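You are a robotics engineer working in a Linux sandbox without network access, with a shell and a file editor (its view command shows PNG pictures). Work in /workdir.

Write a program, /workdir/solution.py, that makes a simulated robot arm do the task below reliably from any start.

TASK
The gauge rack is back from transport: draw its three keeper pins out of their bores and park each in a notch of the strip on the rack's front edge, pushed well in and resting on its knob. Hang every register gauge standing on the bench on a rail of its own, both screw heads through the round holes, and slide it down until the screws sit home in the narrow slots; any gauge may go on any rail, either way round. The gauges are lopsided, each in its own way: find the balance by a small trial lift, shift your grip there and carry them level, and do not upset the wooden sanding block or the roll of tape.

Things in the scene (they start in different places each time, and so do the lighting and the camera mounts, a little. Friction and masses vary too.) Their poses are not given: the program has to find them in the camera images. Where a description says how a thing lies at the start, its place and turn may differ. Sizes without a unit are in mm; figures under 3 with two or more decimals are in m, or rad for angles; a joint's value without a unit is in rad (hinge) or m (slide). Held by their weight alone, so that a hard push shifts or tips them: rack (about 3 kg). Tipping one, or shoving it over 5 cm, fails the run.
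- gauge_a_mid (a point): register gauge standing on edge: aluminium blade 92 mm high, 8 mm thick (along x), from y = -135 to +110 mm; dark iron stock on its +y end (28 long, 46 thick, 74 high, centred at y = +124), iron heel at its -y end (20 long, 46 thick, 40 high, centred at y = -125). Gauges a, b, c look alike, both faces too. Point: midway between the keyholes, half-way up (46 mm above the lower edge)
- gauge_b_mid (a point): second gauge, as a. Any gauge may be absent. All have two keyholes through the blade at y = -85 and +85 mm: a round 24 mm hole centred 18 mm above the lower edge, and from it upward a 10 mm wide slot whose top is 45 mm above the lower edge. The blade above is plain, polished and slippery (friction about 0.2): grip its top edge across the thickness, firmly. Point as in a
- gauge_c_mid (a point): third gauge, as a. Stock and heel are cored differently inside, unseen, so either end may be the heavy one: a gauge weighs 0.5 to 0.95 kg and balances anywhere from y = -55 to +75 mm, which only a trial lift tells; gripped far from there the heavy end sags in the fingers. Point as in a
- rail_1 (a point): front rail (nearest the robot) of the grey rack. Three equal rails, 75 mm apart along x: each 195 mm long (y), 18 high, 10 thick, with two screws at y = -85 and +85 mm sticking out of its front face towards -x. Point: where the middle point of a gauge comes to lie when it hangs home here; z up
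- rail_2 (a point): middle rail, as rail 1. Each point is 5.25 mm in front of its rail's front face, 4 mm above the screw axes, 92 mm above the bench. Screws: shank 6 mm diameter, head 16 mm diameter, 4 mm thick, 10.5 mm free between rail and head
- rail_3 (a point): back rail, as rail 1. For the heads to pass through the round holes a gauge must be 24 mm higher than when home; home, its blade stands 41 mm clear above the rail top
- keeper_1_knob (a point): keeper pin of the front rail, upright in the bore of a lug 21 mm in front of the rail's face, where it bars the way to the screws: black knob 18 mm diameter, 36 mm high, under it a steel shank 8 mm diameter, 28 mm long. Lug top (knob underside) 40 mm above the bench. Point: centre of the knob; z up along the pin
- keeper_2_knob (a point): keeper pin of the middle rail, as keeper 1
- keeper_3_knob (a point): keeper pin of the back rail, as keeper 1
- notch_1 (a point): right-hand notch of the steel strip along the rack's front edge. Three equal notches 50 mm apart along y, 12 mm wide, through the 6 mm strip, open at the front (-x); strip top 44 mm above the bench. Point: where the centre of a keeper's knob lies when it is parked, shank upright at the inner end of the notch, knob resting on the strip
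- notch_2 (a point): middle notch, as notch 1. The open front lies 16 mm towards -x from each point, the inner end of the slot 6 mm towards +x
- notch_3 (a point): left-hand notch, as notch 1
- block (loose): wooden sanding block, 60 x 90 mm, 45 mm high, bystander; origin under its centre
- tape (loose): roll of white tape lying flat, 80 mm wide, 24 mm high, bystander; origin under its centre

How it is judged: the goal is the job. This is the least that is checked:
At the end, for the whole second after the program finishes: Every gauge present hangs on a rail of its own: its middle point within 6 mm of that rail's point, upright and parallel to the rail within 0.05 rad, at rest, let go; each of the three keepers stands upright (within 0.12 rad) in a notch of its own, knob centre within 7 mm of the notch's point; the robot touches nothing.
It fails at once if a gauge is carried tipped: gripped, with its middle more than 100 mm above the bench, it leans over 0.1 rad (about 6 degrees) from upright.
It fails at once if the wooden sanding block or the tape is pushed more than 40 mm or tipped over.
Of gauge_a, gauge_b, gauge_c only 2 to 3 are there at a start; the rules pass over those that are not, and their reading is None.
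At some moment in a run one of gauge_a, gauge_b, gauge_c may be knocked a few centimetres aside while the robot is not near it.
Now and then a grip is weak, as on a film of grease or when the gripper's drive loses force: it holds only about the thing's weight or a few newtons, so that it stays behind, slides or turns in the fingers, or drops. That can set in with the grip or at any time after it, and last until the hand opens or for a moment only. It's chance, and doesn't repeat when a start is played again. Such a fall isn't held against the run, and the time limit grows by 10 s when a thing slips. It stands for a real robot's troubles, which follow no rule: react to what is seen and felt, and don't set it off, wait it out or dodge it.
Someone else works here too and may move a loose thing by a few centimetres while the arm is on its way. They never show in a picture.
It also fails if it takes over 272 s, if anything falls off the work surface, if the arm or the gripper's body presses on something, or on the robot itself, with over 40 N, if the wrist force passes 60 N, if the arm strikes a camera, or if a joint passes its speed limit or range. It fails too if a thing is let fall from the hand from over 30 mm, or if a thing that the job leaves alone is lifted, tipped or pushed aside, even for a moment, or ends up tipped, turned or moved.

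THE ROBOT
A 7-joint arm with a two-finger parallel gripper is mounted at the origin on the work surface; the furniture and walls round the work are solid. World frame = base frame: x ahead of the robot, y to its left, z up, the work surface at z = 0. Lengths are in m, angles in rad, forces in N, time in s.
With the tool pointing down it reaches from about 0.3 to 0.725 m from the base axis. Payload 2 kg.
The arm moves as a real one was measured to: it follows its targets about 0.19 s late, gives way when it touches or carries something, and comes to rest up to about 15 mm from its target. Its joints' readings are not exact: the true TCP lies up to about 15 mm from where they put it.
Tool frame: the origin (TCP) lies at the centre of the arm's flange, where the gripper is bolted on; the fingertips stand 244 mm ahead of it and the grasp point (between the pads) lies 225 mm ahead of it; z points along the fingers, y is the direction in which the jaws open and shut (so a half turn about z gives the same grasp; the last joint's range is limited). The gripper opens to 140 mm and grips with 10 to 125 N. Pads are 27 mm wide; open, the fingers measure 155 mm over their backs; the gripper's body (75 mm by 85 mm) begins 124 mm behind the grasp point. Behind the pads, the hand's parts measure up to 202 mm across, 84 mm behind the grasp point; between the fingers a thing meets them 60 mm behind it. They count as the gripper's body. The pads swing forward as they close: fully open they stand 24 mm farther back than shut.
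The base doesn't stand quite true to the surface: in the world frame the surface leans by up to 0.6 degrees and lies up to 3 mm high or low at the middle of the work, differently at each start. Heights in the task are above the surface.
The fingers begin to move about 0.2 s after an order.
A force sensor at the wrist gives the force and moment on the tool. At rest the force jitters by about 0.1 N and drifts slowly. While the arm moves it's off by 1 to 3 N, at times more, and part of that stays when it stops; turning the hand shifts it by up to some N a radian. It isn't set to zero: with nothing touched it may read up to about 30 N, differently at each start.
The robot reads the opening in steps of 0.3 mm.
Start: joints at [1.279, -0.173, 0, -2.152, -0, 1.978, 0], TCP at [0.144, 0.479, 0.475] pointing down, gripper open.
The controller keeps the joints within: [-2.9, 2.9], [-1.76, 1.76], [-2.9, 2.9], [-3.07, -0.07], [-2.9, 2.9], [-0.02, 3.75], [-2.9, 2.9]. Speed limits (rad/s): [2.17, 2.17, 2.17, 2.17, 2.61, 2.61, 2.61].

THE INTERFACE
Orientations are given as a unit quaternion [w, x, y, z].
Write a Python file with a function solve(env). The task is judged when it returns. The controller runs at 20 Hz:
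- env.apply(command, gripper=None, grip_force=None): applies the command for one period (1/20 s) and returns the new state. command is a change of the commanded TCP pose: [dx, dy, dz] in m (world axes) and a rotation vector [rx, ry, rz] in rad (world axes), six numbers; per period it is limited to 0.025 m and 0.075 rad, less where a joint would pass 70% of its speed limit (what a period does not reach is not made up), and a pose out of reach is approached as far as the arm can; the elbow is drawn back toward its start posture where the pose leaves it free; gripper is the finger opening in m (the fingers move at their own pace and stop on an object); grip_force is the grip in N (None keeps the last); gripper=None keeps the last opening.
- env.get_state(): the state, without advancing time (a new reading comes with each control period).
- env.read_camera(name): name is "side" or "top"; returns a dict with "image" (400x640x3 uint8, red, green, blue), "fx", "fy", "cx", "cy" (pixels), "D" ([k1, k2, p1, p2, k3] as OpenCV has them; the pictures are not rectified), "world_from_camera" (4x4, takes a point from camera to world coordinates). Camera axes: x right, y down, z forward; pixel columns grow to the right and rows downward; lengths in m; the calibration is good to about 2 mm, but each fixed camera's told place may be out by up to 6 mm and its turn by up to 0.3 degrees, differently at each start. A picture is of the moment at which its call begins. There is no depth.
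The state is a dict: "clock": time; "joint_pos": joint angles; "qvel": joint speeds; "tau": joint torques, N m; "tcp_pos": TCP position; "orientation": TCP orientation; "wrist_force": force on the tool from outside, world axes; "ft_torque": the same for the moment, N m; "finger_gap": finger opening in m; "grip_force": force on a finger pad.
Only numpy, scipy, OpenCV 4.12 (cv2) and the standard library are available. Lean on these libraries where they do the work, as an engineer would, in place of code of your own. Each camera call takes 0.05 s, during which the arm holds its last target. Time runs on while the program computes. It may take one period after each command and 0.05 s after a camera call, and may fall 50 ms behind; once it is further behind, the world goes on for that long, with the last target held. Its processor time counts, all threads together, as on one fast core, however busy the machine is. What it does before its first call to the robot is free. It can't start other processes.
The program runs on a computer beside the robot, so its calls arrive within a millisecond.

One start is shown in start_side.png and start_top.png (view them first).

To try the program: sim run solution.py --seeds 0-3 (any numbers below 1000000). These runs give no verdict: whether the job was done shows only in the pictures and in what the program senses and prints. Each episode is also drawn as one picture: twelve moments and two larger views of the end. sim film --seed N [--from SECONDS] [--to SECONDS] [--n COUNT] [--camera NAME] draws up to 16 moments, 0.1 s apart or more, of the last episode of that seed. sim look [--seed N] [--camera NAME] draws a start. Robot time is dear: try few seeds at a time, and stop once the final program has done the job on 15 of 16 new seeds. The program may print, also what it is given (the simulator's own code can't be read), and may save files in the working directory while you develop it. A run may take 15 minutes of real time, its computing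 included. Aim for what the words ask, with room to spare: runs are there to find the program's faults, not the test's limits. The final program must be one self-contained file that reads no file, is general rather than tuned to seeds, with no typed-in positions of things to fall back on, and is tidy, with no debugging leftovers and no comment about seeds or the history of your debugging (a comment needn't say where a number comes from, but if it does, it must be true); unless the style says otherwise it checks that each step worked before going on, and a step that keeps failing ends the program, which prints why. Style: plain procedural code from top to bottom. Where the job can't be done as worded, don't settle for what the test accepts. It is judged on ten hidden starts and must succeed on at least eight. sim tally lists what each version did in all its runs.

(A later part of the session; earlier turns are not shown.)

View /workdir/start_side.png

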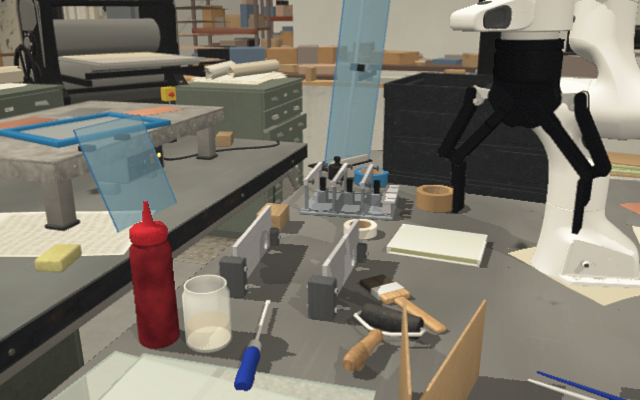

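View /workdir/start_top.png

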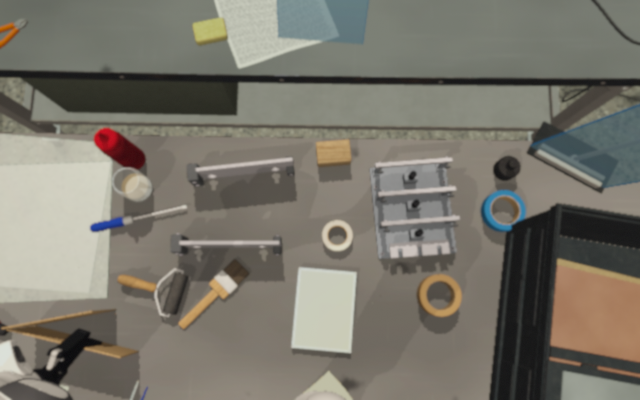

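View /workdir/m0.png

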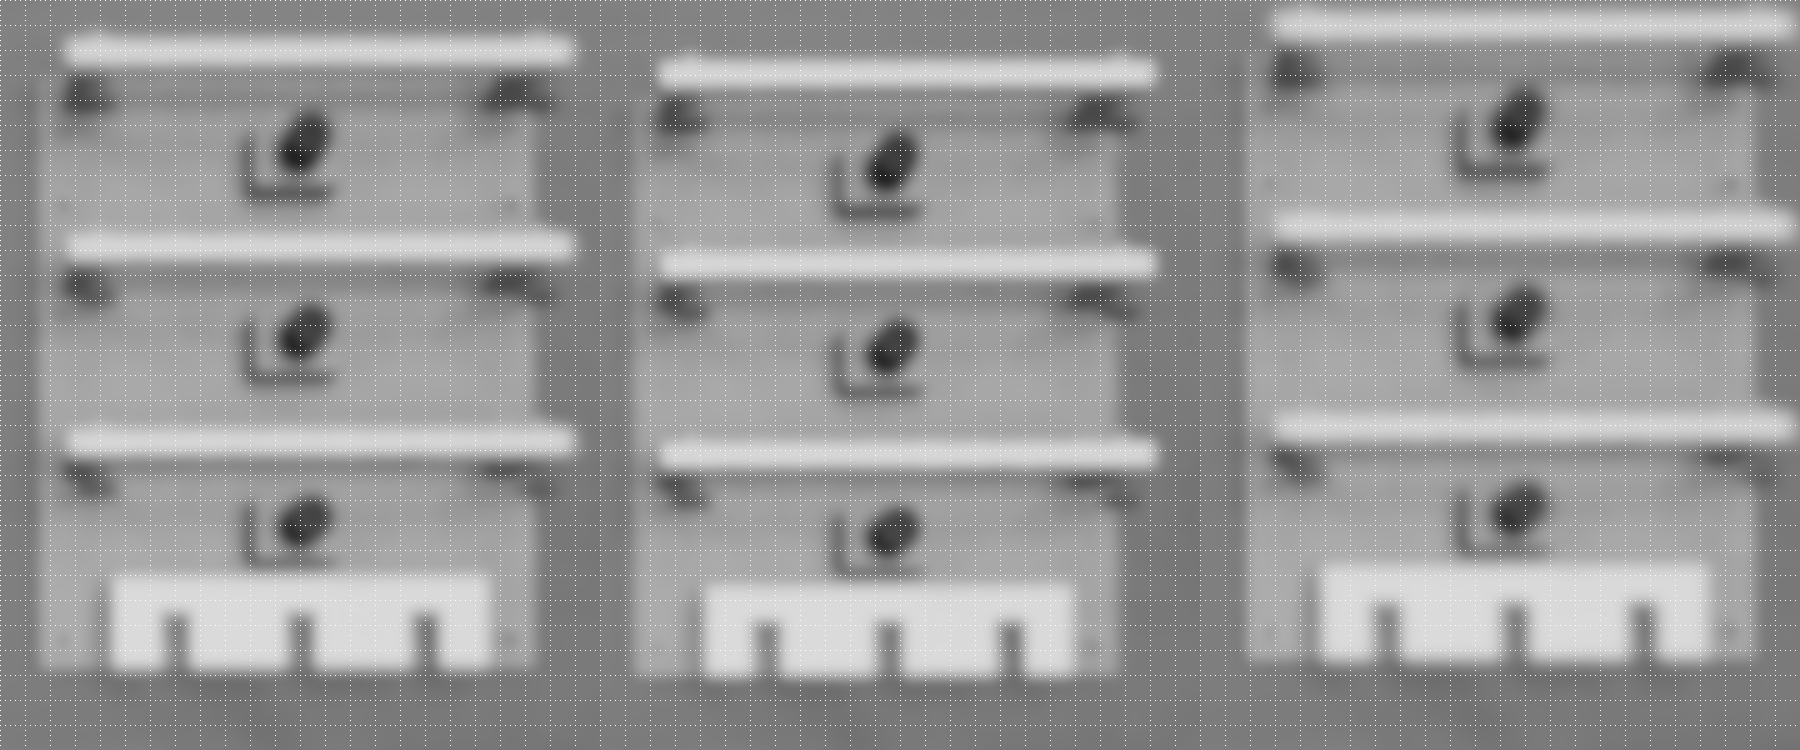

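```bash
cd /workdir; cat > exp1.py <<'E'
import numpy as np, cv2, pickle
from scipy.spatial.transform import Rotation as Rot
def solve(env):
    log=[]; pics=[]
    s=env.get_state()
    R=lambda s: Rot.from_quat(s['orientation'],scalar_first=True)
    cp=s['tcp_pos'].copy(); cR=R(s)
    def down(yaw): return Rot.from_euler('z',yaw)*Rot.from_euler('x',np.pi)
    def step(p,Rr,g=None,tag=''):
        nonlocal cp,cR,s
        s=env.apply(np.r_[p-cp,(Rr*cR.inv()).as_rotvec()],g); cp=p.copy(); cR=Rr
        log.append(dict(s,cp=cp,cR=cR.as_quat(),tag=tag))
    def go(p,yaw,T,hold,g=None,tag='',lin=False):
        p0=cp.copy(); R0=cR; rv=(down(yaw)*R0.inv()).as_rotvec(); n=max(1,int(T*20)); p=np.array(p)
        for i in range(1,n+1):
            u=i/n; u=u if lin else u*u*(3-2*u)
            step(p0+(p-p0)*u,Rot.from_rotvec(rv*u)*R0,g,tag)
        for i in range(int(hold*20)): step(p,down(yaw),g,tag+'h')
    def pic(): pics.append((env.read_camera('top'),env.read_camera('side'),s))
    y=-0.171
    go([.5,.2,.46],1.2,2,1.5,0.0,'a'); pic()
    go([.53,-.26,.41],np.pi/2+y,2.5,1.5,0.0,'b'); pic()
    for k in range(3):
        p=np.array([.53,-.26,.41]); q=p.copy(); q[k]+=.02
        go(q,np.pi/2+y,2,.7,None,'r%d'%k,True); go(p,np.pi/2+y,2,.7,None,'s%d'%k,True)
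    go([.53,-.26,.41],np.pi/2+y+.05,1.5,.5,None,'t',True);go([.53,-.26,.41],np.pi/2+y,1.5,.5,None,'u',True)
    go([.42,-.24,.33],y,2,1,None,'c'); pic()
    f0=s['wrist_force'].copy()
    for i in range(200):
        step(cp-[0,0,.0007],cR,None,'d')
        if s['wrist_force'][2]-f0[2]>15: break
    go(cp,y,.05,.5,None,'e'); pic()
    go([.42,-.24,.33],y,2,.5,None,'f',True)
    pickle.dump((log,pics),open('data/exp1.pkl','wb'))
E
sim run exp1.py --seeds 0; cat > plot.py <<'E'
import numpy as np, cv2
def plot(panels,t,name,W=1800,H=220):
    ims=[]
    for title,Y in panels:
        Y=np.asarray(Y,float).reshape(len(t),-1); im=np.full((H,W,3),255,np.uint8)
        lo,hi=np.nanmin(Y),np.nanmax(Y); hi+=1e-9
        X=(50+(t-t[0])/(t[-1]-t[0])*(W-60)).astype(int)
        st=10**np.floor(np.log10((hi-lo)/2)); st*= 2 if (hi-lo)/st>10 else 1
        for v in np.arange(np.ceil(lo/st)*st,hi,st):
            yy=int(H-10-(v-lo)/(hi-lo)*(H-20)); cv2.line(im,(50,yy),(W,yy),(220,220,220)); cv2.putText(im,'%.3g'%(round(v/st)*st),(0,yy+4),0,.4,(0,0,0))
        dt=1 if t[-1]-t[0]<50 else 5
        for v in np.arange(np.ceil(t[0]/dt)*dt,t[-1],dt):
            xx=int(50+(v-t[0])/(t[-1]-t[0])*(W-60)); cv2.line(im,(xx,0),(xx,H),(220,220,220)); cv2.putText(im,'%d'%v,(xx,H-1),0,.35,(0,0,0))
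        for k in range(Y.shape[1]):
            cv2.polylines(im,[np.c_[X,(H-10-(Y[:,k]-lo)/(hi-lo)*(H-20)).astype(int)]],False,[(0,0,255),(0,160,0),(255,0,0),(0,0,0),(200,0,200),(0,160,200),(160,160,0)][k],1,cv2.LINE_AA)
        cv2.putText(im,title,(60,14),0,.5,(0,0,0)); ims.append(im)
    cv2.imwrite(name,np.vstack(ims))
E
python3 - <<'E'
from plot import *
import pickle
from scipy.spatial.transform import Rotation as Rot
log,pics=pickle.load(open('data/exp1.pkl','rb'))
A=lambda k:np.array([l[k] for l in log])
t=A('clock'); e=(A('tcp_pos')-A('cp'))*1e3
R=Rot.from_quat(A('orientation'),scalar_first=True); cR=Rot.from_quat(A('cR'))
er=(R*cR.inv()).as_rotvec()*1e3
g=A('tcp_pos')+R.apply([0,0,.225]); cg=A('cp')+cR.apply([0,0,.225])
plot([('tcp err',e.clip(-25,25)),('grasp err',((g-cg)*1e3).clip(-25,25)),('rot err',er.clip(-50,50)),('grasp pos',((g-[.53,-.26,.185])*1e3).clip(-20,30)),('F',A('wrist_force')-A('wrist_force')[0]),('M',A('ft_torque')-A('ft_torque')[0]),('gap',A('finger_gap'))],t,'m0.png',H=200)
cv2.imwrite('m1.png',np.vstack([np.hstack([p[0]['image'],p[1]['image']]) for p in pics])[...,::-1])
print(g[-55])
E
```

View /workdir/m0.png

View /workdir/m1.png

```text
seed 0: ran (39.75 s)
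  peaks (forces smoothed over 0.04 s; joint_speed as a share of its limit): {'wrist_N': 17.05, 'joint_speed': 0.43}
seed 0 drawn, picture: /workdir/pics/film_23_0.png
1 run
[ 0.42044391 -0.23723024  0.06646486]
```

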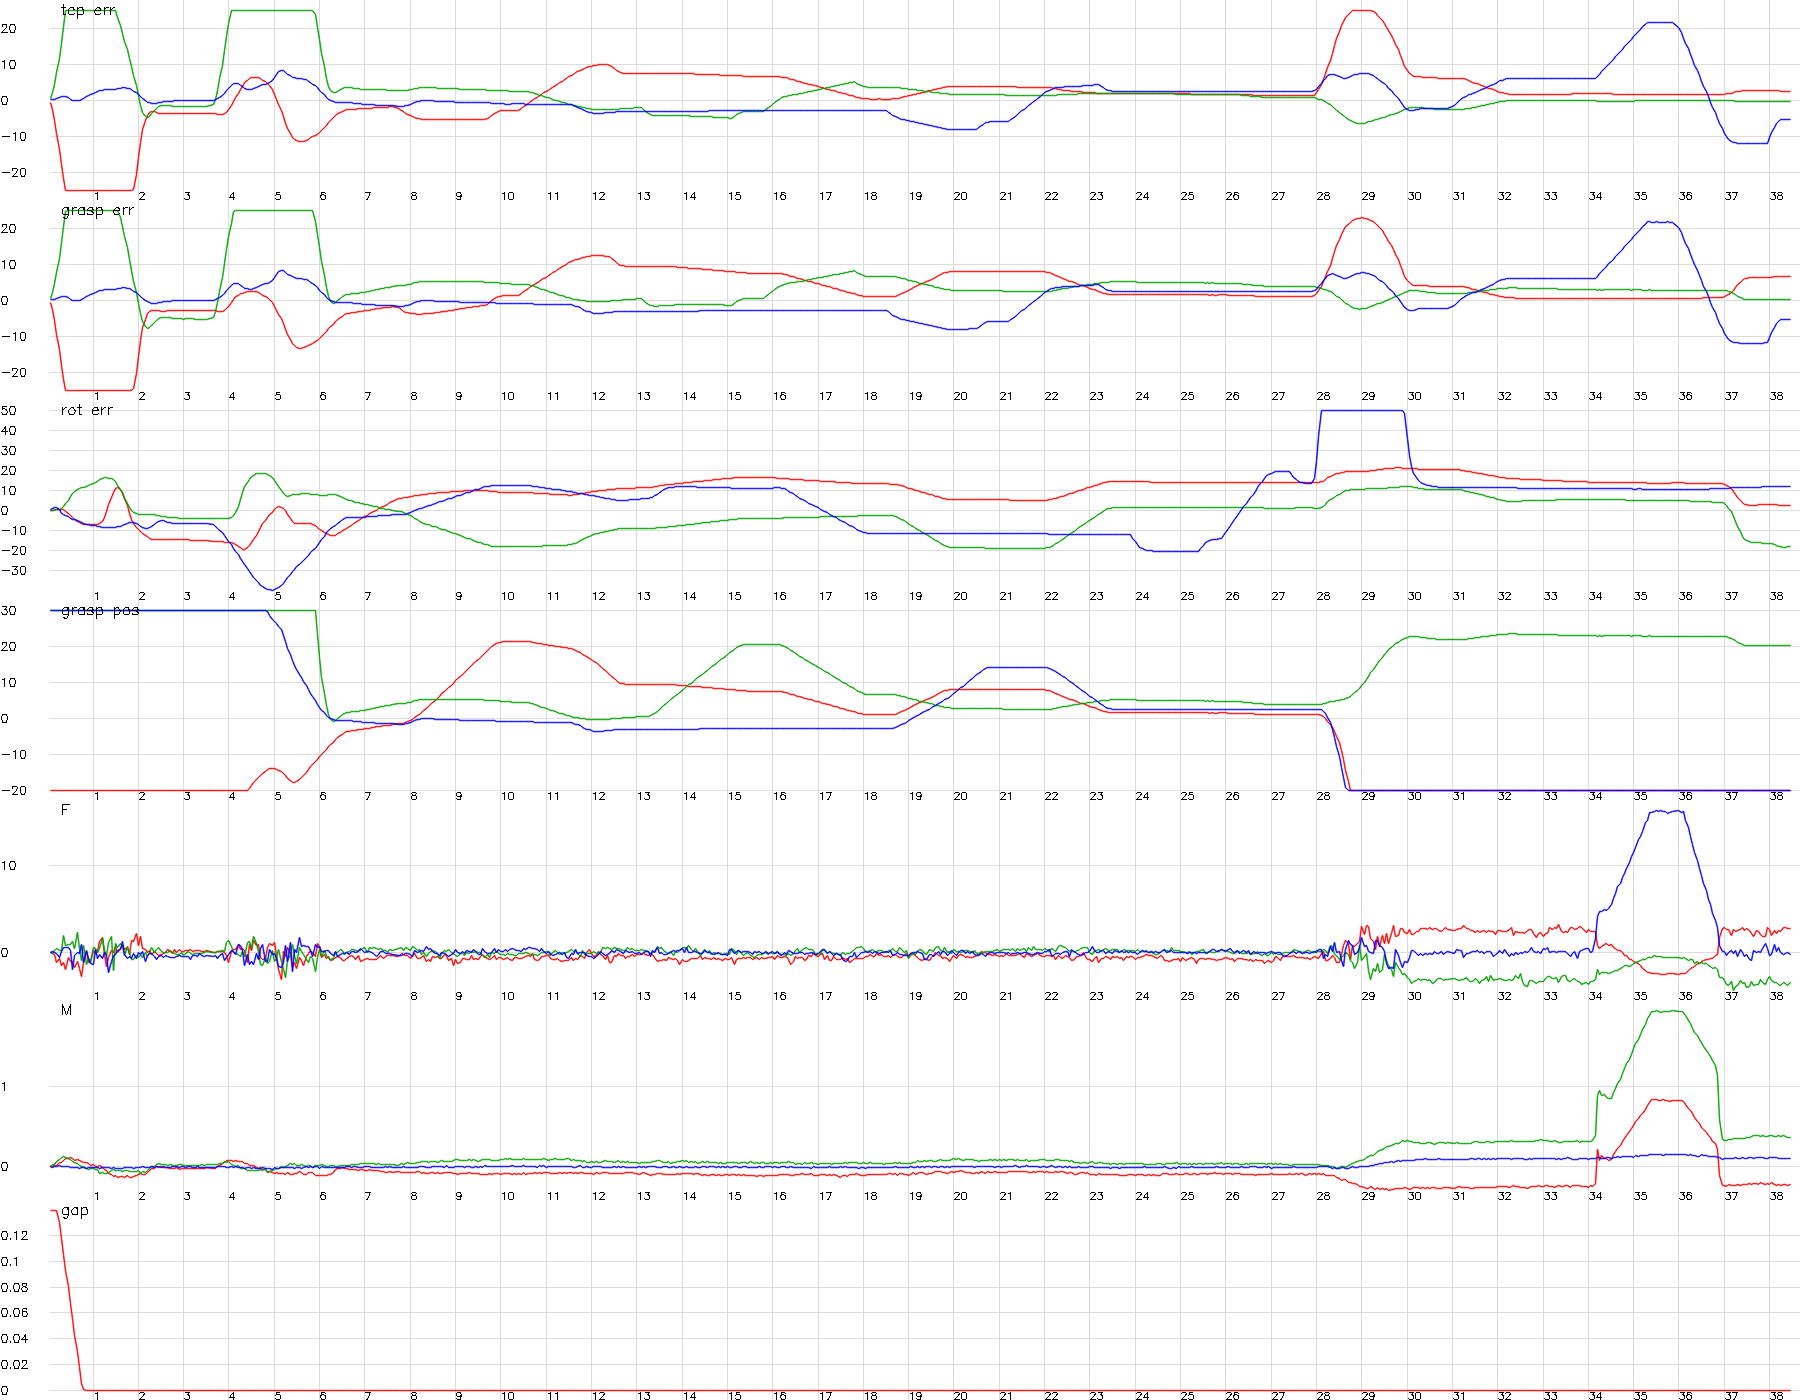

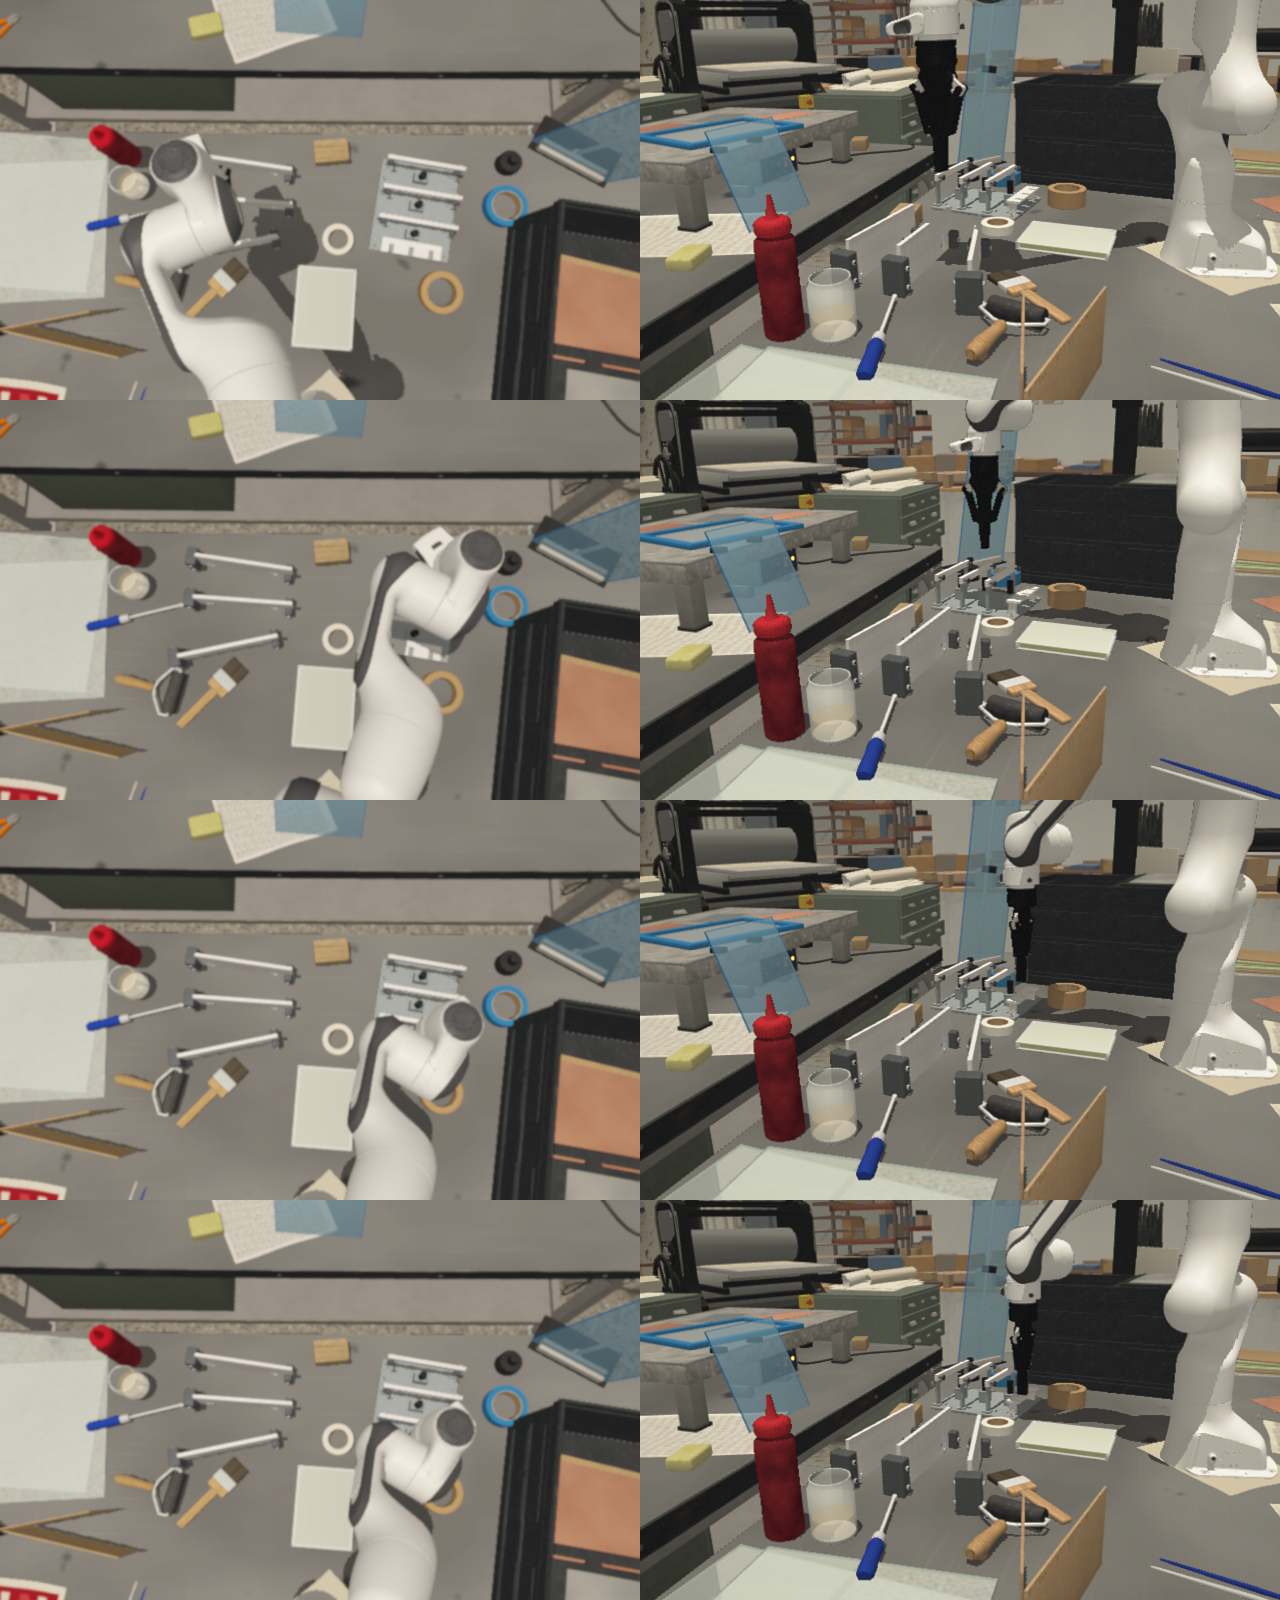

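```bash
cd /workdir; cat > kin.py <<'E'
import numpy as np
DH=[(0,.333,0),(0,0,-1),(0,.316,1),(.0825,0,1),(-.0825,.384,-1),(0,0,1),(.088,.107,1)]
def fk(q):
    T=np.eye(4); o=[]; z=[]
    for (a,d,k),th in zip(DH,q):
        ca,sa=(1,0) if k==0 else (0,k); c,s=np.cos(th),np.sin(th)
        T=T@np.array([[c,-s,0,a],[s*ca,c*ca,-sa,-d*sa],[s*sa,c*sa,ca,d*ca],[0,0,0,1]])
        o.append(T[:3,3]); z.append(T[:3,2])
    o=np.array(o); z=np.array(z)
    return T,np.vstack([np.cross(z,T[:3,3]-o).T,z.T])
E
python3 - <<'E'
from plot import *; from kin import *
import pickle
from scipy.spatial.transform import Rotation as Rot
np.set_printoptions(precision=4,suppress=True)
log,pics=pickle.load(open('data/exp1.pkl','rb'))
A=lambda k:np.array([l[k] for l in log])
t=A('clock');q=A('joint_pos')
for i in (0,200,600):
    T,J=fk(q[i]); R=Rot.from_quat(log[i]['orientation'],scalar_first=True)
    print(T[:3,3]-log[i]['tcp_pos'],(Rot.from_matrix(T[:3,:3]).inv()*R).as_rotvec(),q[i])
T,J=fk(q[0]); off=Rot.from_matrix(T[:3,:3]).inv()*Rot.from_quat(log[0]['orientation'],scalar_first=True)
E=[]
for l in log:
    T,J=fk(l['joint_pos']); R=Rot.from_quat(l['orientation'],scalar_first=True)
    e=np.r_[l['cp']-l['tcp_pos'],(Rot.from_quat(l['cR'])*R.inv()).as_rotvec()]
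    E.append(np.linalg.pinv(J)@e)
E=np.array(E); v=A('qvel')
plot([('j%d err(mrad), vel*190'%(j+1),np.c_[E[:,j]*1e3,v[:,j]*190,(q[:,j]-q[170,j])*1e3].clip(-40,40)) for j in range(7)],t,'m0.png',H=200)
print(np.diff(q[480:500],axis=0).std(0))
E
```

View /workdir/m0.png

```text
[ 0.  0. -0.] [ 0.  0. -0.] [ 1.279  -0.1742 -0.0003 -2.151   0.      1.9786  0.    ]
[ 0.  0. -0.] [-0.  0.  0.] [-0.3527  0.1863 -0.0942 -1.8903  0.0384  2.0883 -1.8759]
[-0.  0. -0.] [ 0.  0. -0.] [-0.4728 -0.022  -0.044  -2.3825  0.0157  2.3407 -0.3714]
[0.     0.     0.     0.     0.     0.     0.0001]
```

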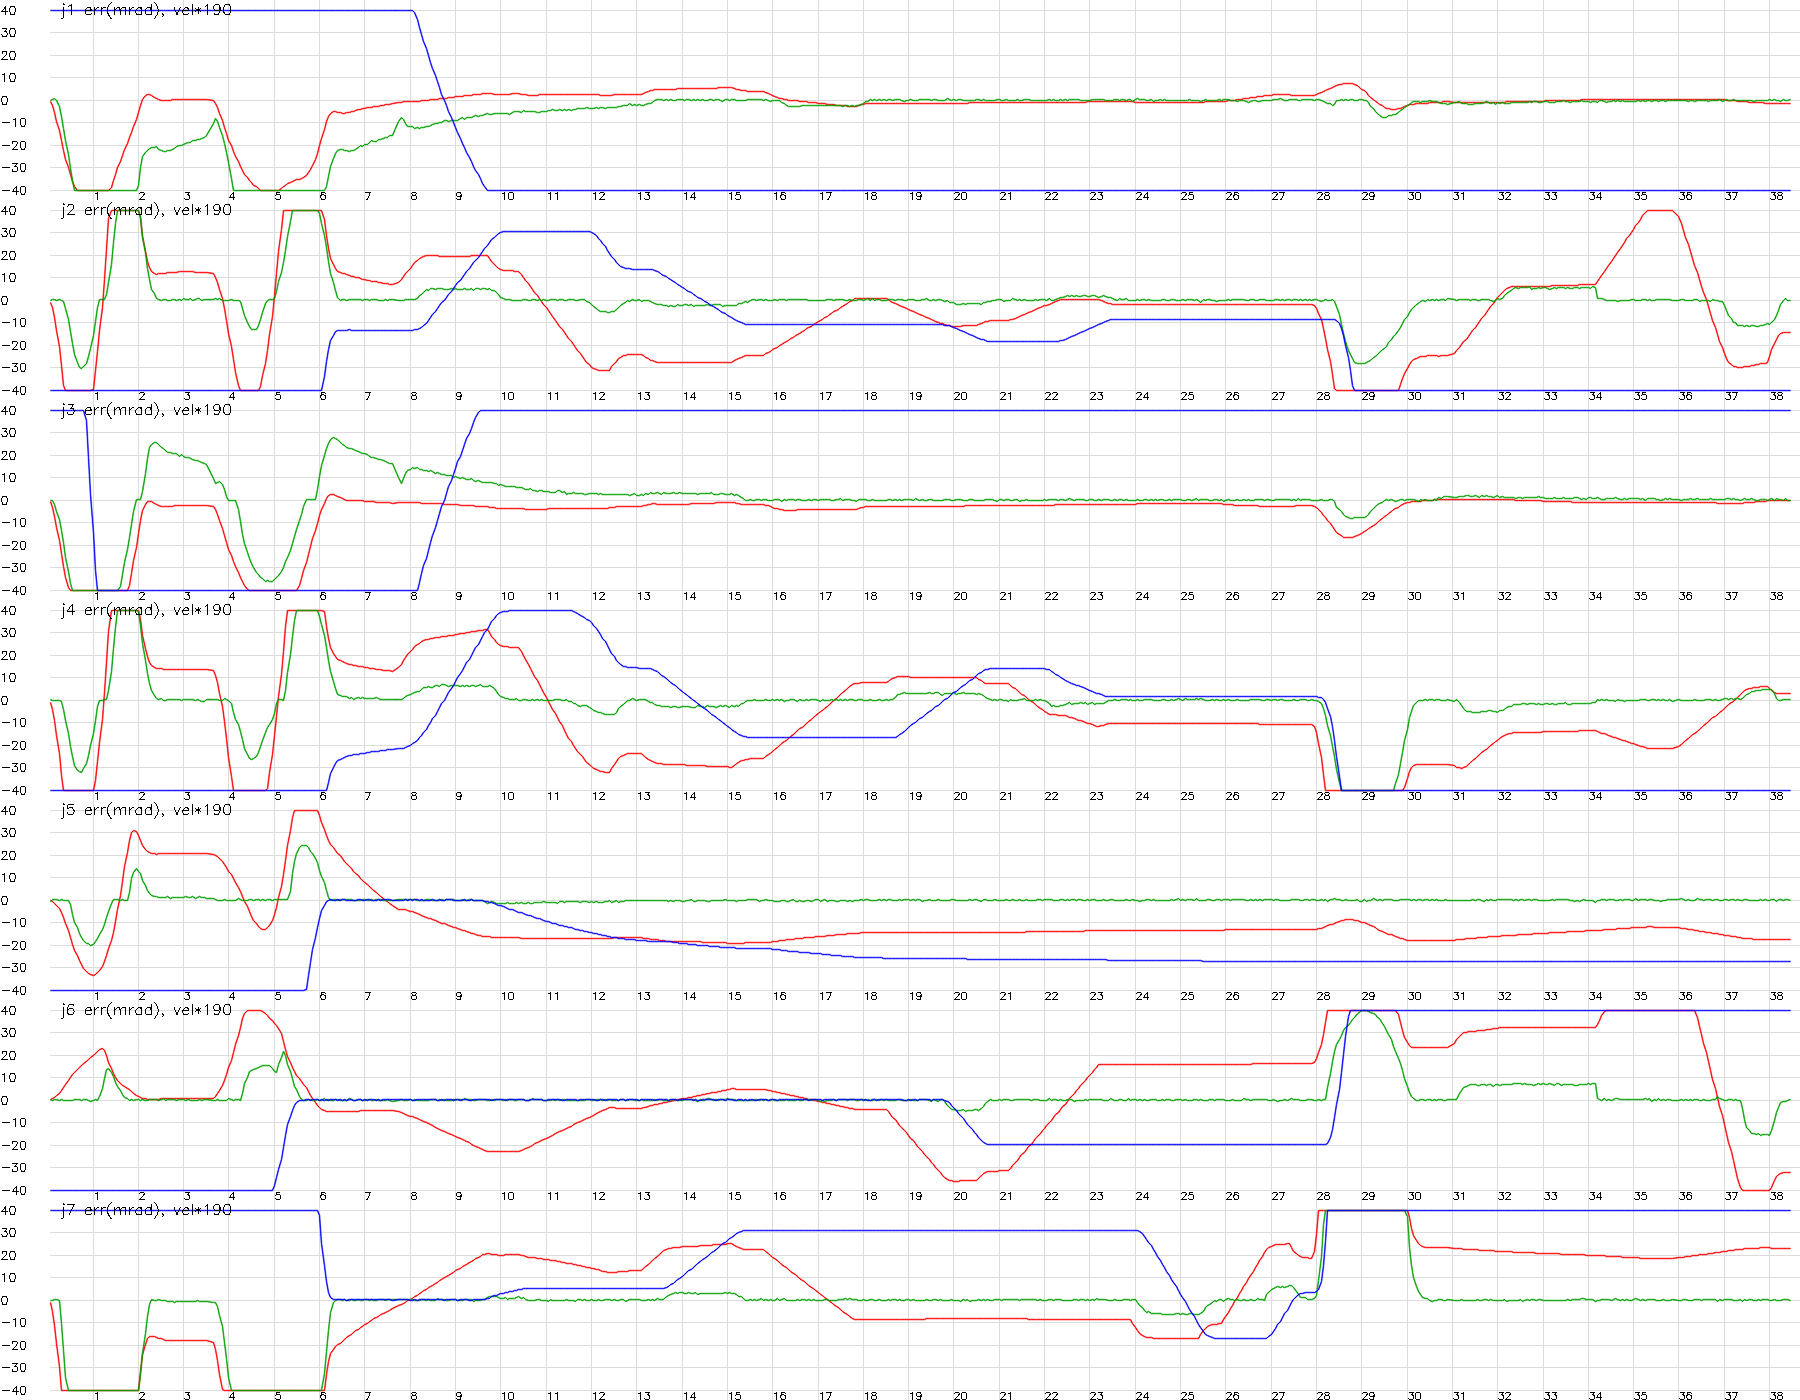

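```bash
cd /workdir; cat > ident.py <<'E'
from plot import *; from kin import *
import pickle
from scipy.spatial.transform import Rotation as Rot
from scipy.optimize import least_squares
np.set_printoptions(precision=3,suppress=True,linewidth=150)
log,pics=pickle.load(open('data/exp1.pkl','rb'))
A=lambda k:np.array([l[k] for l in log])
t=A('clock');q=A('joint_pos');v=A('qvel');tau=A('tau')
q0=np.array([1.279, -0.173, 0, -2.152, -0, 1.978, 0])
def frames(q):
    T=np.eye(4); out=[]
    for (a,d,k),th in zip(DH,q):
        ca,sa=(1,0) if k==0 else (0,k); c,s=np.cos(th),np.sin(th)
        T=T@np.array([[c,-s,0,a],[s*ca,c*ca,-sa,-d*sa],[s*sa,c*sa,ca,d*ca],[0,0,0,1]]); out.append(T)
    return out
def greg(q):
    F=frames(q); Y=np.zeros((7,28)); g=np.array([0,0,9.81])
    for i in range(7):
        for j in range(i+1):
            z=F[j][:3,2]; Y[j,4*i]=z@np.cross(F[i][:3,3]-F[j][:3,3],g)
            for k in range(3): Y[j,4*i+1+k]=z@np.cross(F[i][:3,k],g)
    return Y
G=np.array([greg(x) for x in q]); Js=np.array([fk(x)[1] for x in q])
def qds(k):
    qd=q[0].copy(); out=[]
    for l in log:
        T,J=fk(qd); qd=qd+k*(np.eye(7)-np.linalg.pinv(J)@J)@(q0-qd)
        for _ in range(2):
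            T,J=fk(qd); qd=qd+np.linalg.pinv(J)@np.r_[l['cp']-T[:3,3],(Rot.from_quat(l['cR'])*Rot.from_matrix(T[:3,:3]).inv()).as_rotvec()]
        out.append(qd)
    return np.array(out)
def reg(e):
    return np.concatenate([np.einsum('ij,nj->nij',np.eye(7),e),np.einsum('nki,nkj,nj->ni',Js[:,:3],Js[:,:3],e)[...,None],np.einsum('nki,nkj,nj->ni',Js[:,3:],Js[:,3:],e)[...,None]],2)
for k in (.01,.015,.02,.025,.03,.05):
  Q=qds(k)
  for lag in (0,.5,1,1.5,2):
    Ql=np.array([np.interp(np.arange(len(t))-lag,np.arange(len(t)),Q[:,j]) for j in range(7)]).T
    X=np.concatenate([G,reg(Ql-q),reg(-v)],2).reshape(-1,46)
    c,*_=np.linalg.lstsq(X,tau.ravel(),rcond=1e-8); r=X@c-tau.ravel()
    print(k,lag,r.std().round(3),c[28:37].round(1),c[37:].round(1))
E
python3 ident.py
```

```text
0.01 0 0.368 [ -1.3  17.4  -0.2  37.3   0.5  29.9   0.6 138.3   1.4] [ -1.4   4.2  -3.5   8.1 -10.2   4.9  -0.1  24.2  -0.2]
0.01 0.5 0.368 [ -1.3  17.6  -0.2  39.4   0.6  29.9   0.6 139.3   1.1] [ -1.3   3.7  -3.5   8.  -10.4   4.2  -0.1  21.   -0.3]
0.01 1 0.371 [ -1.3  17.7  -0.2  41.1   0.7  29.7   0.6 139.5   0.8] [ -1.3   3.2  -3.6   7.7 -10.5   3.5  -0.2  17.6  -0.3]
0.01 1.5 0.375 [ -1.3  17.6  -0.2  42.1   0.7  29.7   0.6 139.6   0.8] [ -1.2   2.5  -3.6   7.1 -10.7   2.8  -0.2  14.1  -0.3]
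0.01 2 0.381 [ -1.3  17.4  -0.2  42.6   0.7  29.6   0.6 139.2   0.7] [ -1.2   1.8  -3.7   6.3 -10.7   2.1  -0.2  10.6  -0.4]
0.015 0 0.353 [ -1.3  18.8  -0.3  35.2   0.2  30.4   0.7 138.    2.1] [-1.5  5.  -3.8  7.5 -9.6  5.3 -0.1 24.1 -0. ]
0.015 0.5 0.354 [ -1.3  19.1  -0.3  37.3   0.3  30.3   0.7 138.7   1.9] [-1.4  4.5 -3.9  7.4 -9.7  4.6 -0.1 20.8 -0.1]
0.015 1 0.357 [ -1.3  19.2  -0.2  39.    0.3  30.2   0.7 138.8   1.7] [-1.4  4.  -3.9  7.2 -9.9  3.9 -0.2 17.4 -0.2]
0.015 1.5 0.361 [ -1.3  19.2  -0.2  40.    0.3  30.1   0.7 138.8   1.6] [ -1.4   3.2  -3.9   6.6 -10.    3.2  -0.2  14.   -0.2]
0.015 2 0.367 [ -1.3  19.   -0.2  40.4   0.3  30.    0.7 138.4   1.6] [ -1.3   2.5  -4.    5.8 -10.1   2.5  -0.2  10.5  -0.3]
0.02 0 0.349 [ -1.3  20.1  -0.3  33.8   0.1  30.6   0.7 134.9   2.2] [-1.6  5.5 -4.1  7.1 -9.2  5.4 -0.1 23.7 -0. ]
0.02 0.5 0.35 [ -1.3  20.5  -0.3  35.8   0.1  30.5   0.7 135.4   2. ] [-1.6  5.  -4.1  7.  -9.4  4.7 -0.1 20.4 -0.1]
0.02 1 0.354 [ -1.3  20.7  -0.3  37.4   0.2  30.3   0.7 135.3   1.8] [-1.5  4.5 -4.2  6.8 -9.5  4.  -0.2 17.1 -0.2]
0.02 1.5 0.358 [ -1.3  20.6  -0.2  38.3   0.2  30.3   0.7 135.2   1.7] [-1.5  3.7 -4.2  6.2 -9.6  3.3 -0.2 13.7 -0.2]
0.02 2 0.364 [ -1.3  20.4  -0.2  38.7   0.2  30.2   0.7 134.7   1.7] [-1.4  2.9 -4.2  5.5 -9.7  2.6 -0.2 10.3 -0.2]
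0.025 0 0.349 [ -1.3  21.1  -0.3  32.8   0.   30.7   0.8 132.1   2.2] [-1.7  5.8 -4.3  6.8 -9.   5.4 -0.1 23.3 -0. ]
0.025 0.5 0.35 [ -1.3  21.5  -0.3  34.8   0.1  30.6   0.7 132.4   1.9] [-1.7  5.3 -4.3  6.8 -9.1  4.7 -0.1 20.1 -0.1]
0.025 1 0.353 [ -1.3  21.8  -0.3  36.3   0.1  30.4   0.7 132.1   1.7] [-1.6  4.8 -4.4  6.5 -9.3  4.  -0.2 16.9 -0.2]
0.025 1.5 0.357 [ -1.3  21.8  -0.3  37.2   0.1  30.3   0.7 131.9   1.6] [-1.6  4.  -4.4  6.  -9.4  3.3 -0.2 13.6 -0.2]
0.025 2 0.363 [ -1.3  21.6  -0.3  37.6   0.1  30.3   0.7 131.4   1.6] [-1.5  3.2 -4.4  5.3 -9.5  2.6 -0.2 10.2 -0.3]
0.03 0 0.349 [ -1.3  21.9  -0.3  32.1  -0.   30.8   0.8 129.8   2.1] [-1.8  6.  -4.4  6.7 -8.8  5.4 -0.1 23.1 -0. ]
0.03 0.5 0.35 [ -1.3  22.3  -0.3  34.    0.1  30.7   0.8 129.9   1.8] [-1.8  5.6 -4.5  6.6 -9.   4.7 -0.1 19.9 -0.1]
0.03 1 0.353 [ -1.3  22.6  -0.3  35.5   0.1  30.5   0.8 129.6   1.6] [-1.7  5.  -4.5  6.4 -9.1  4.  -0.2 16.7 -0.2]
0.03 1.5 0.357 [ -1.3  22.6  -0.3  36.4   0.1  30.4   0.7 129.3   1.5] [-1.7  4.2 -4.5  5.8 -9.2  3.2 -0.2 13.5 -0.2]
0.03 2 0.364 [ -1.3  22.5  -0.3  36.7   0.1  30.3   0.7 128.8   1.5] [-1.6  3.4 -4.6  5.1 -9.3  2.5 -0.2 10.2 -0.3]
0.05 0 0.349 [ -1.3  23.4  -0.3  30.8  -0.   31.1   0.8 124.5   1.8] [-2.1  6.4 -4.8  6.5 -8.5  5.3 -0.1 22.6 -0.1]
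0.05 0.5 0.35 [ -1.3  23.9  -0.3  32.6   0.1  30.9   0.8 124.4   1.5] [-2.   5.9 -4.9  6.4 -8.6  4.5 -0.1 19.6 -0.2]
0.05 1 0.354 [ -1.3  24.3  -0.3  34.    0.1  30.7   0.8 123.9   1.3] [-2.   5.4 -4.9  6.1 -8.8  3.8 -0.2 16.5 -0.2]
0.05 1.5 0.359 [ -1.3  24.4  -0.3  34.7   0.1  30.6   0.8 123.5   1.2] [-1.9  4.6 -4.9  5.6 -8.9  3.1 -0.2 13.4 -0.3]
0.05 2 0.365 [ -1.3  24.3  -0.3  35.    0.1  30.5   0.8 122.9   1.1] [-1.9  3.7 -5.   4.9 -9.   2.3 -0.2 10.2 -0.3]
```

```bash
cd /workdir; which gcc cc; python3 - <<'E'
src=open('ident.py').read().split('for k in (.01')[0]; exec(src)
Kq=np.array([40,30,50,25,35,25,10.]);Dq=np.array([4,6,5,5,3,2,1.])
dt=.05; a=np.gradient(v,dt,axis=0)
free=t<34
for k in (.01,.015,.02,.025,.03,.05):
  Q=qds(k)
  for lag in (0,.5,1,1.5):
    Ql=np.array([np.interp(np.arange(len(t))-lag,np.arange(len(t)),Q[:,j]) for j in range(7)]).T
    E=reg(Ql-q);V=reg(-v); X=[];y=[]
    for j in range(7):
        m=(np.abs(v[:,j])>.012)&free
        S=np.zeros((m.sum(),28)); S[:,j]=-np.sign(v[m,j]); S[:,7+j]=-a[m,j]; S[:,14+j]=-1; S[:,21+j]=-v[m,j]
        X.append(np.c_[E[m,j,7:],V[m,j,7:],S]); y.append(-Kq[j]*E[m,j,j])
    X=np.vstack(X);y=np.concatenate(y); c,*_=np.linalg.lstsq(X,y,rcond=None)
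    if lag in(0,.5,1) : print(k,lag,(X@c-y).std().round(3),c[:4].round(1),c[4:11].round(2),c[11:18].round(2),c[18:25].round(2),c[25:].round(1))
E
```

```text
0.01 0 4.436 [389.5 -86.    1.2 -13.9] [-11.75   1.02  -1.23   1.36   0.06  -1.61  -0.75] [15.92 -0.51 -2.32  1.   -2.41  0.58 -1.  ] [ 11.75   1.67 -25.42  -0.35  -0.55   1.11  -0.72] [77.1 11.2 -0.3 15.2  5.8 -3.8 -0.4]
0.01 0.5 4.455 [369.7 -81.7 -14.4 -11. ] [-11.81   1.    -1.19   1.29   0.16  -1.53  -0.7 ] [15.28 -0.83 -3.09  0.72 -2.45  0.7  -0.77] [ 11.81   1.63 -25.47  -0.37  -0.51   1.02  -0.72] [77.9 10.  -0.9 14.9  6.1 -3.8 -0.6]
0.01 1 4.475 [330.8 -73.7 -32.1  -7.8] [-11.9    0.95  -1.17   1.19   0.29  -1.34  -0.6 ] [14.66 -1.11 -3.89  0.44 -2.55  0.78 -0.56] [ 11.9    1.54 -25.5   -0.37  -0.47   0.88  -0.73] [78.9  8.7 -1.3 14.5  6.9 -3.9 -1. ]
0.015 0 4.272 [469.3 -95.7  10.3 -16.5] [-11.22   1.01  -0.19   1.44  -0.01  -1.84  -0.91] [16.22 -0.54 -2.23  1.25 -2.41  0.55 -1.08] [ 11.22   1.8  -24.96  -0.54  -0.7    1.22  -0.59] [76.7 12.4 -0.  15.8  3.7 -4.7  0.2]
0.015 0.5 4.292 [454.  -92.   -6.4 -13.6] [-11.29   1.    -0.15   1.38   0.07  -1.79  -0.86] [15.48 -0.89 -3.08  0.95 -2.41  0.69 -0.83] [ 11.29   1.77 -25.01  -0.56  -0.65   1.14  -0.59] [77.4 11.2 -0.9 15.6  3.9 -4.7 -0.1]
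0.015 1 4.313 [416.4 -84.4 -25.8 -10.1] [-11.37   0.96  -0.12   1.27   0.19  -1.61  -0.76] [14.74 -1.22 -3.99  0.65 -2.47  0.79 -0.59] [ 11.37   1.7  -25.05  -0.56  -0.6    1.    -0.6 ] [78.3  9.8 -1.3 15.3  4.8 -4.6 -0.4]
0.02 0 4.212 [ 521.2 -101.2   10.7  -18.1] [-10.99   0.98   0.37   1.49  -0.02  -1.98  -1.  ] [16.64 -0.57 -2.32  1.44 -2.47  0.52 -1.12] [ 10.99   1.91 -24.85  -0.67  -0.85   1.28  -0.51] [79.2 13.1  3.3 16.8  2.5 -5.7  0.6]
0.02 0.5 4.231 [509.7 -98.1  -6.3 -15.1] [-11.05   0.97   0.42   1.43   0.05  -1.94  -0.96] [15.84 -0.95 -3.23  1.13 -2.45  0.68 -0.86] [ 11.05   1.89 -24.89  -0.7   -0.8    1.21  -0.51] [79.8 12.   2.3 16.5  2.7 -5.6  0.3]
0.02 1 4.253 [473.9 -90.8 -26.7 -11.6] [-11.13   0.94   0.45   1.33   0.18  -1.77  -0.87] [15.02 -1.3  -4.21  0.82 -2.48  0.79 -0.6 ] [ 11.13   1.83 -24.94  -0.7   -0.75   1.08  -0.51] [80.7 10.6  1.7 16.2  3.5 -5.5 -0. ]
0.025 0 4.198 [ 553.6 -104.3    7.6  -19.1] [-10.88   0.95   0.71   1.53   0.01  -2.05  -1.06] [17.02 -0.59 -2.48  1.58 -2.54  0.5  -1.14] [ 10.88   1.99 -24.87  -0.76  -0.98   1.32  -0.45] [82.4 13.6  7.3 17.7  1.8 -6.5  0.8]
0.025 0.5 4.216 [ 544.6 -101.6   -9.7  -16.1] [-10.93   0.94   0.76   1.47   0.07  -2.02  -1.03] [16.18 -0.98 -3.42  1.27 -2.5   0.67 -0.88] [ 10.93   1.98 -24.91  -0.79  -0.93   1.24  -0.45] [83.  12.4  6.2 17.4  1.9 -6.4  0.6]
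0.025 1 4.237 [510.4 -94.5 -30.7 -12.5] [-11.01   0.91   0.79   1.36   0.19  -1.86  -0.94] [15.32 -1.35 -4.45  0.94 -2.52  0.78 -0.61] [ 11.01   1.92 -24.95  -0.8   -0.88   1.12  -0.45] [83.8 11.   5.5 17.1  2.8 -6.3  0.3]
0.03 0 4.204 [ 573.8 -106.1    3.   -19.7] [-10.83   0.91   0.94   1.55   0.04  -2.09  -1.1 ] [17.32 -0.6  -2.64  1.67 -2.61  0.49 -1.16] [ 10.83   2.05 -24.94  -0.83  -1.09   1.34  -0.41] [85.6 13.8 11.  18.5  1.4 -7.1  1. ]
0.03 0.5 4.222 [ 566.4 -103.5  -14.4  -16.7] [-10.88   0.91   0.99   1.49   0.11  -2.06  -1.07] [16.46 -1.   -3.61  1.36 -2.57  0.66 -0.88] [ 10.88   2.05 -24.98  -0.86  -1.05   1.26  -0.41] [86.1 12.7  9.9 18.2  1.5 -7.   0.8]
0.03 1 4.243 [533.  -96.6 -35.7 -13.1] [-10.96   0.88   1.02   1.39   0.22  -1.91  -0.98] [15.57 -1.39 -4.67  1.03 -2.57  0.78 -0.61] [ 10.96   1.99 -25.02  -0.87  -1.     1.14  -0.41] [86.9 11.3  9.1 18.   2.3 -6.9  0.5]
0.05 0 4.279 [ 603.9 -108.   -15.6  -20.7] [-10.83   0.84   1.44   1.59   0.16  -2.13  -1.18] [17.96 -0.62 -3.07  1.88 -2.81  0.51 -1.16] [ 10.83   2.19 -25.33  -0.96  -1.39   1.35  -0.31] [95.6 13.8 22.2 20.9  1.1 -8.9  1.5]
0.05 0.5 4.297 [ 597.8 -105.5  -33.3  -17.6] [-10.88   0.83   1.49   1.53   0.23  -2.11  -1.14] [17.08 -1.03 -4.11  1.56 -2.76  0.67 -0.89] [ 10.88   2.2  -25.36  -1.    -1.35   1.28  -0.3 ] [96.  12.7 21.  20.6  1.1 -8.8  1.3]
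0.05 1 4.317 [564.3 -98.5 -55.1 -14. ] [-10.95   0.8    1.52   1.42   0.35  -1.95  -1.05] [16.15 -1.43 -5.25  1.23 -2.75  0.77 -0.61] [ 10.95   2.14 -25.4   -1.01  -1.31   1.15  -0.3 ] [96.6 11.4 20.1 20.3  1.8 -8.6  1. ]
which: no gcc in (/usr/local/sbin:/usr/local/bin:/usr/sbin:/usr/bin:/sbin:/bin)
which: no cc in (/usr/local/sbin:/usr/local/bin:/usr/sbin:/usr/bin:/sbin:/bin)
```

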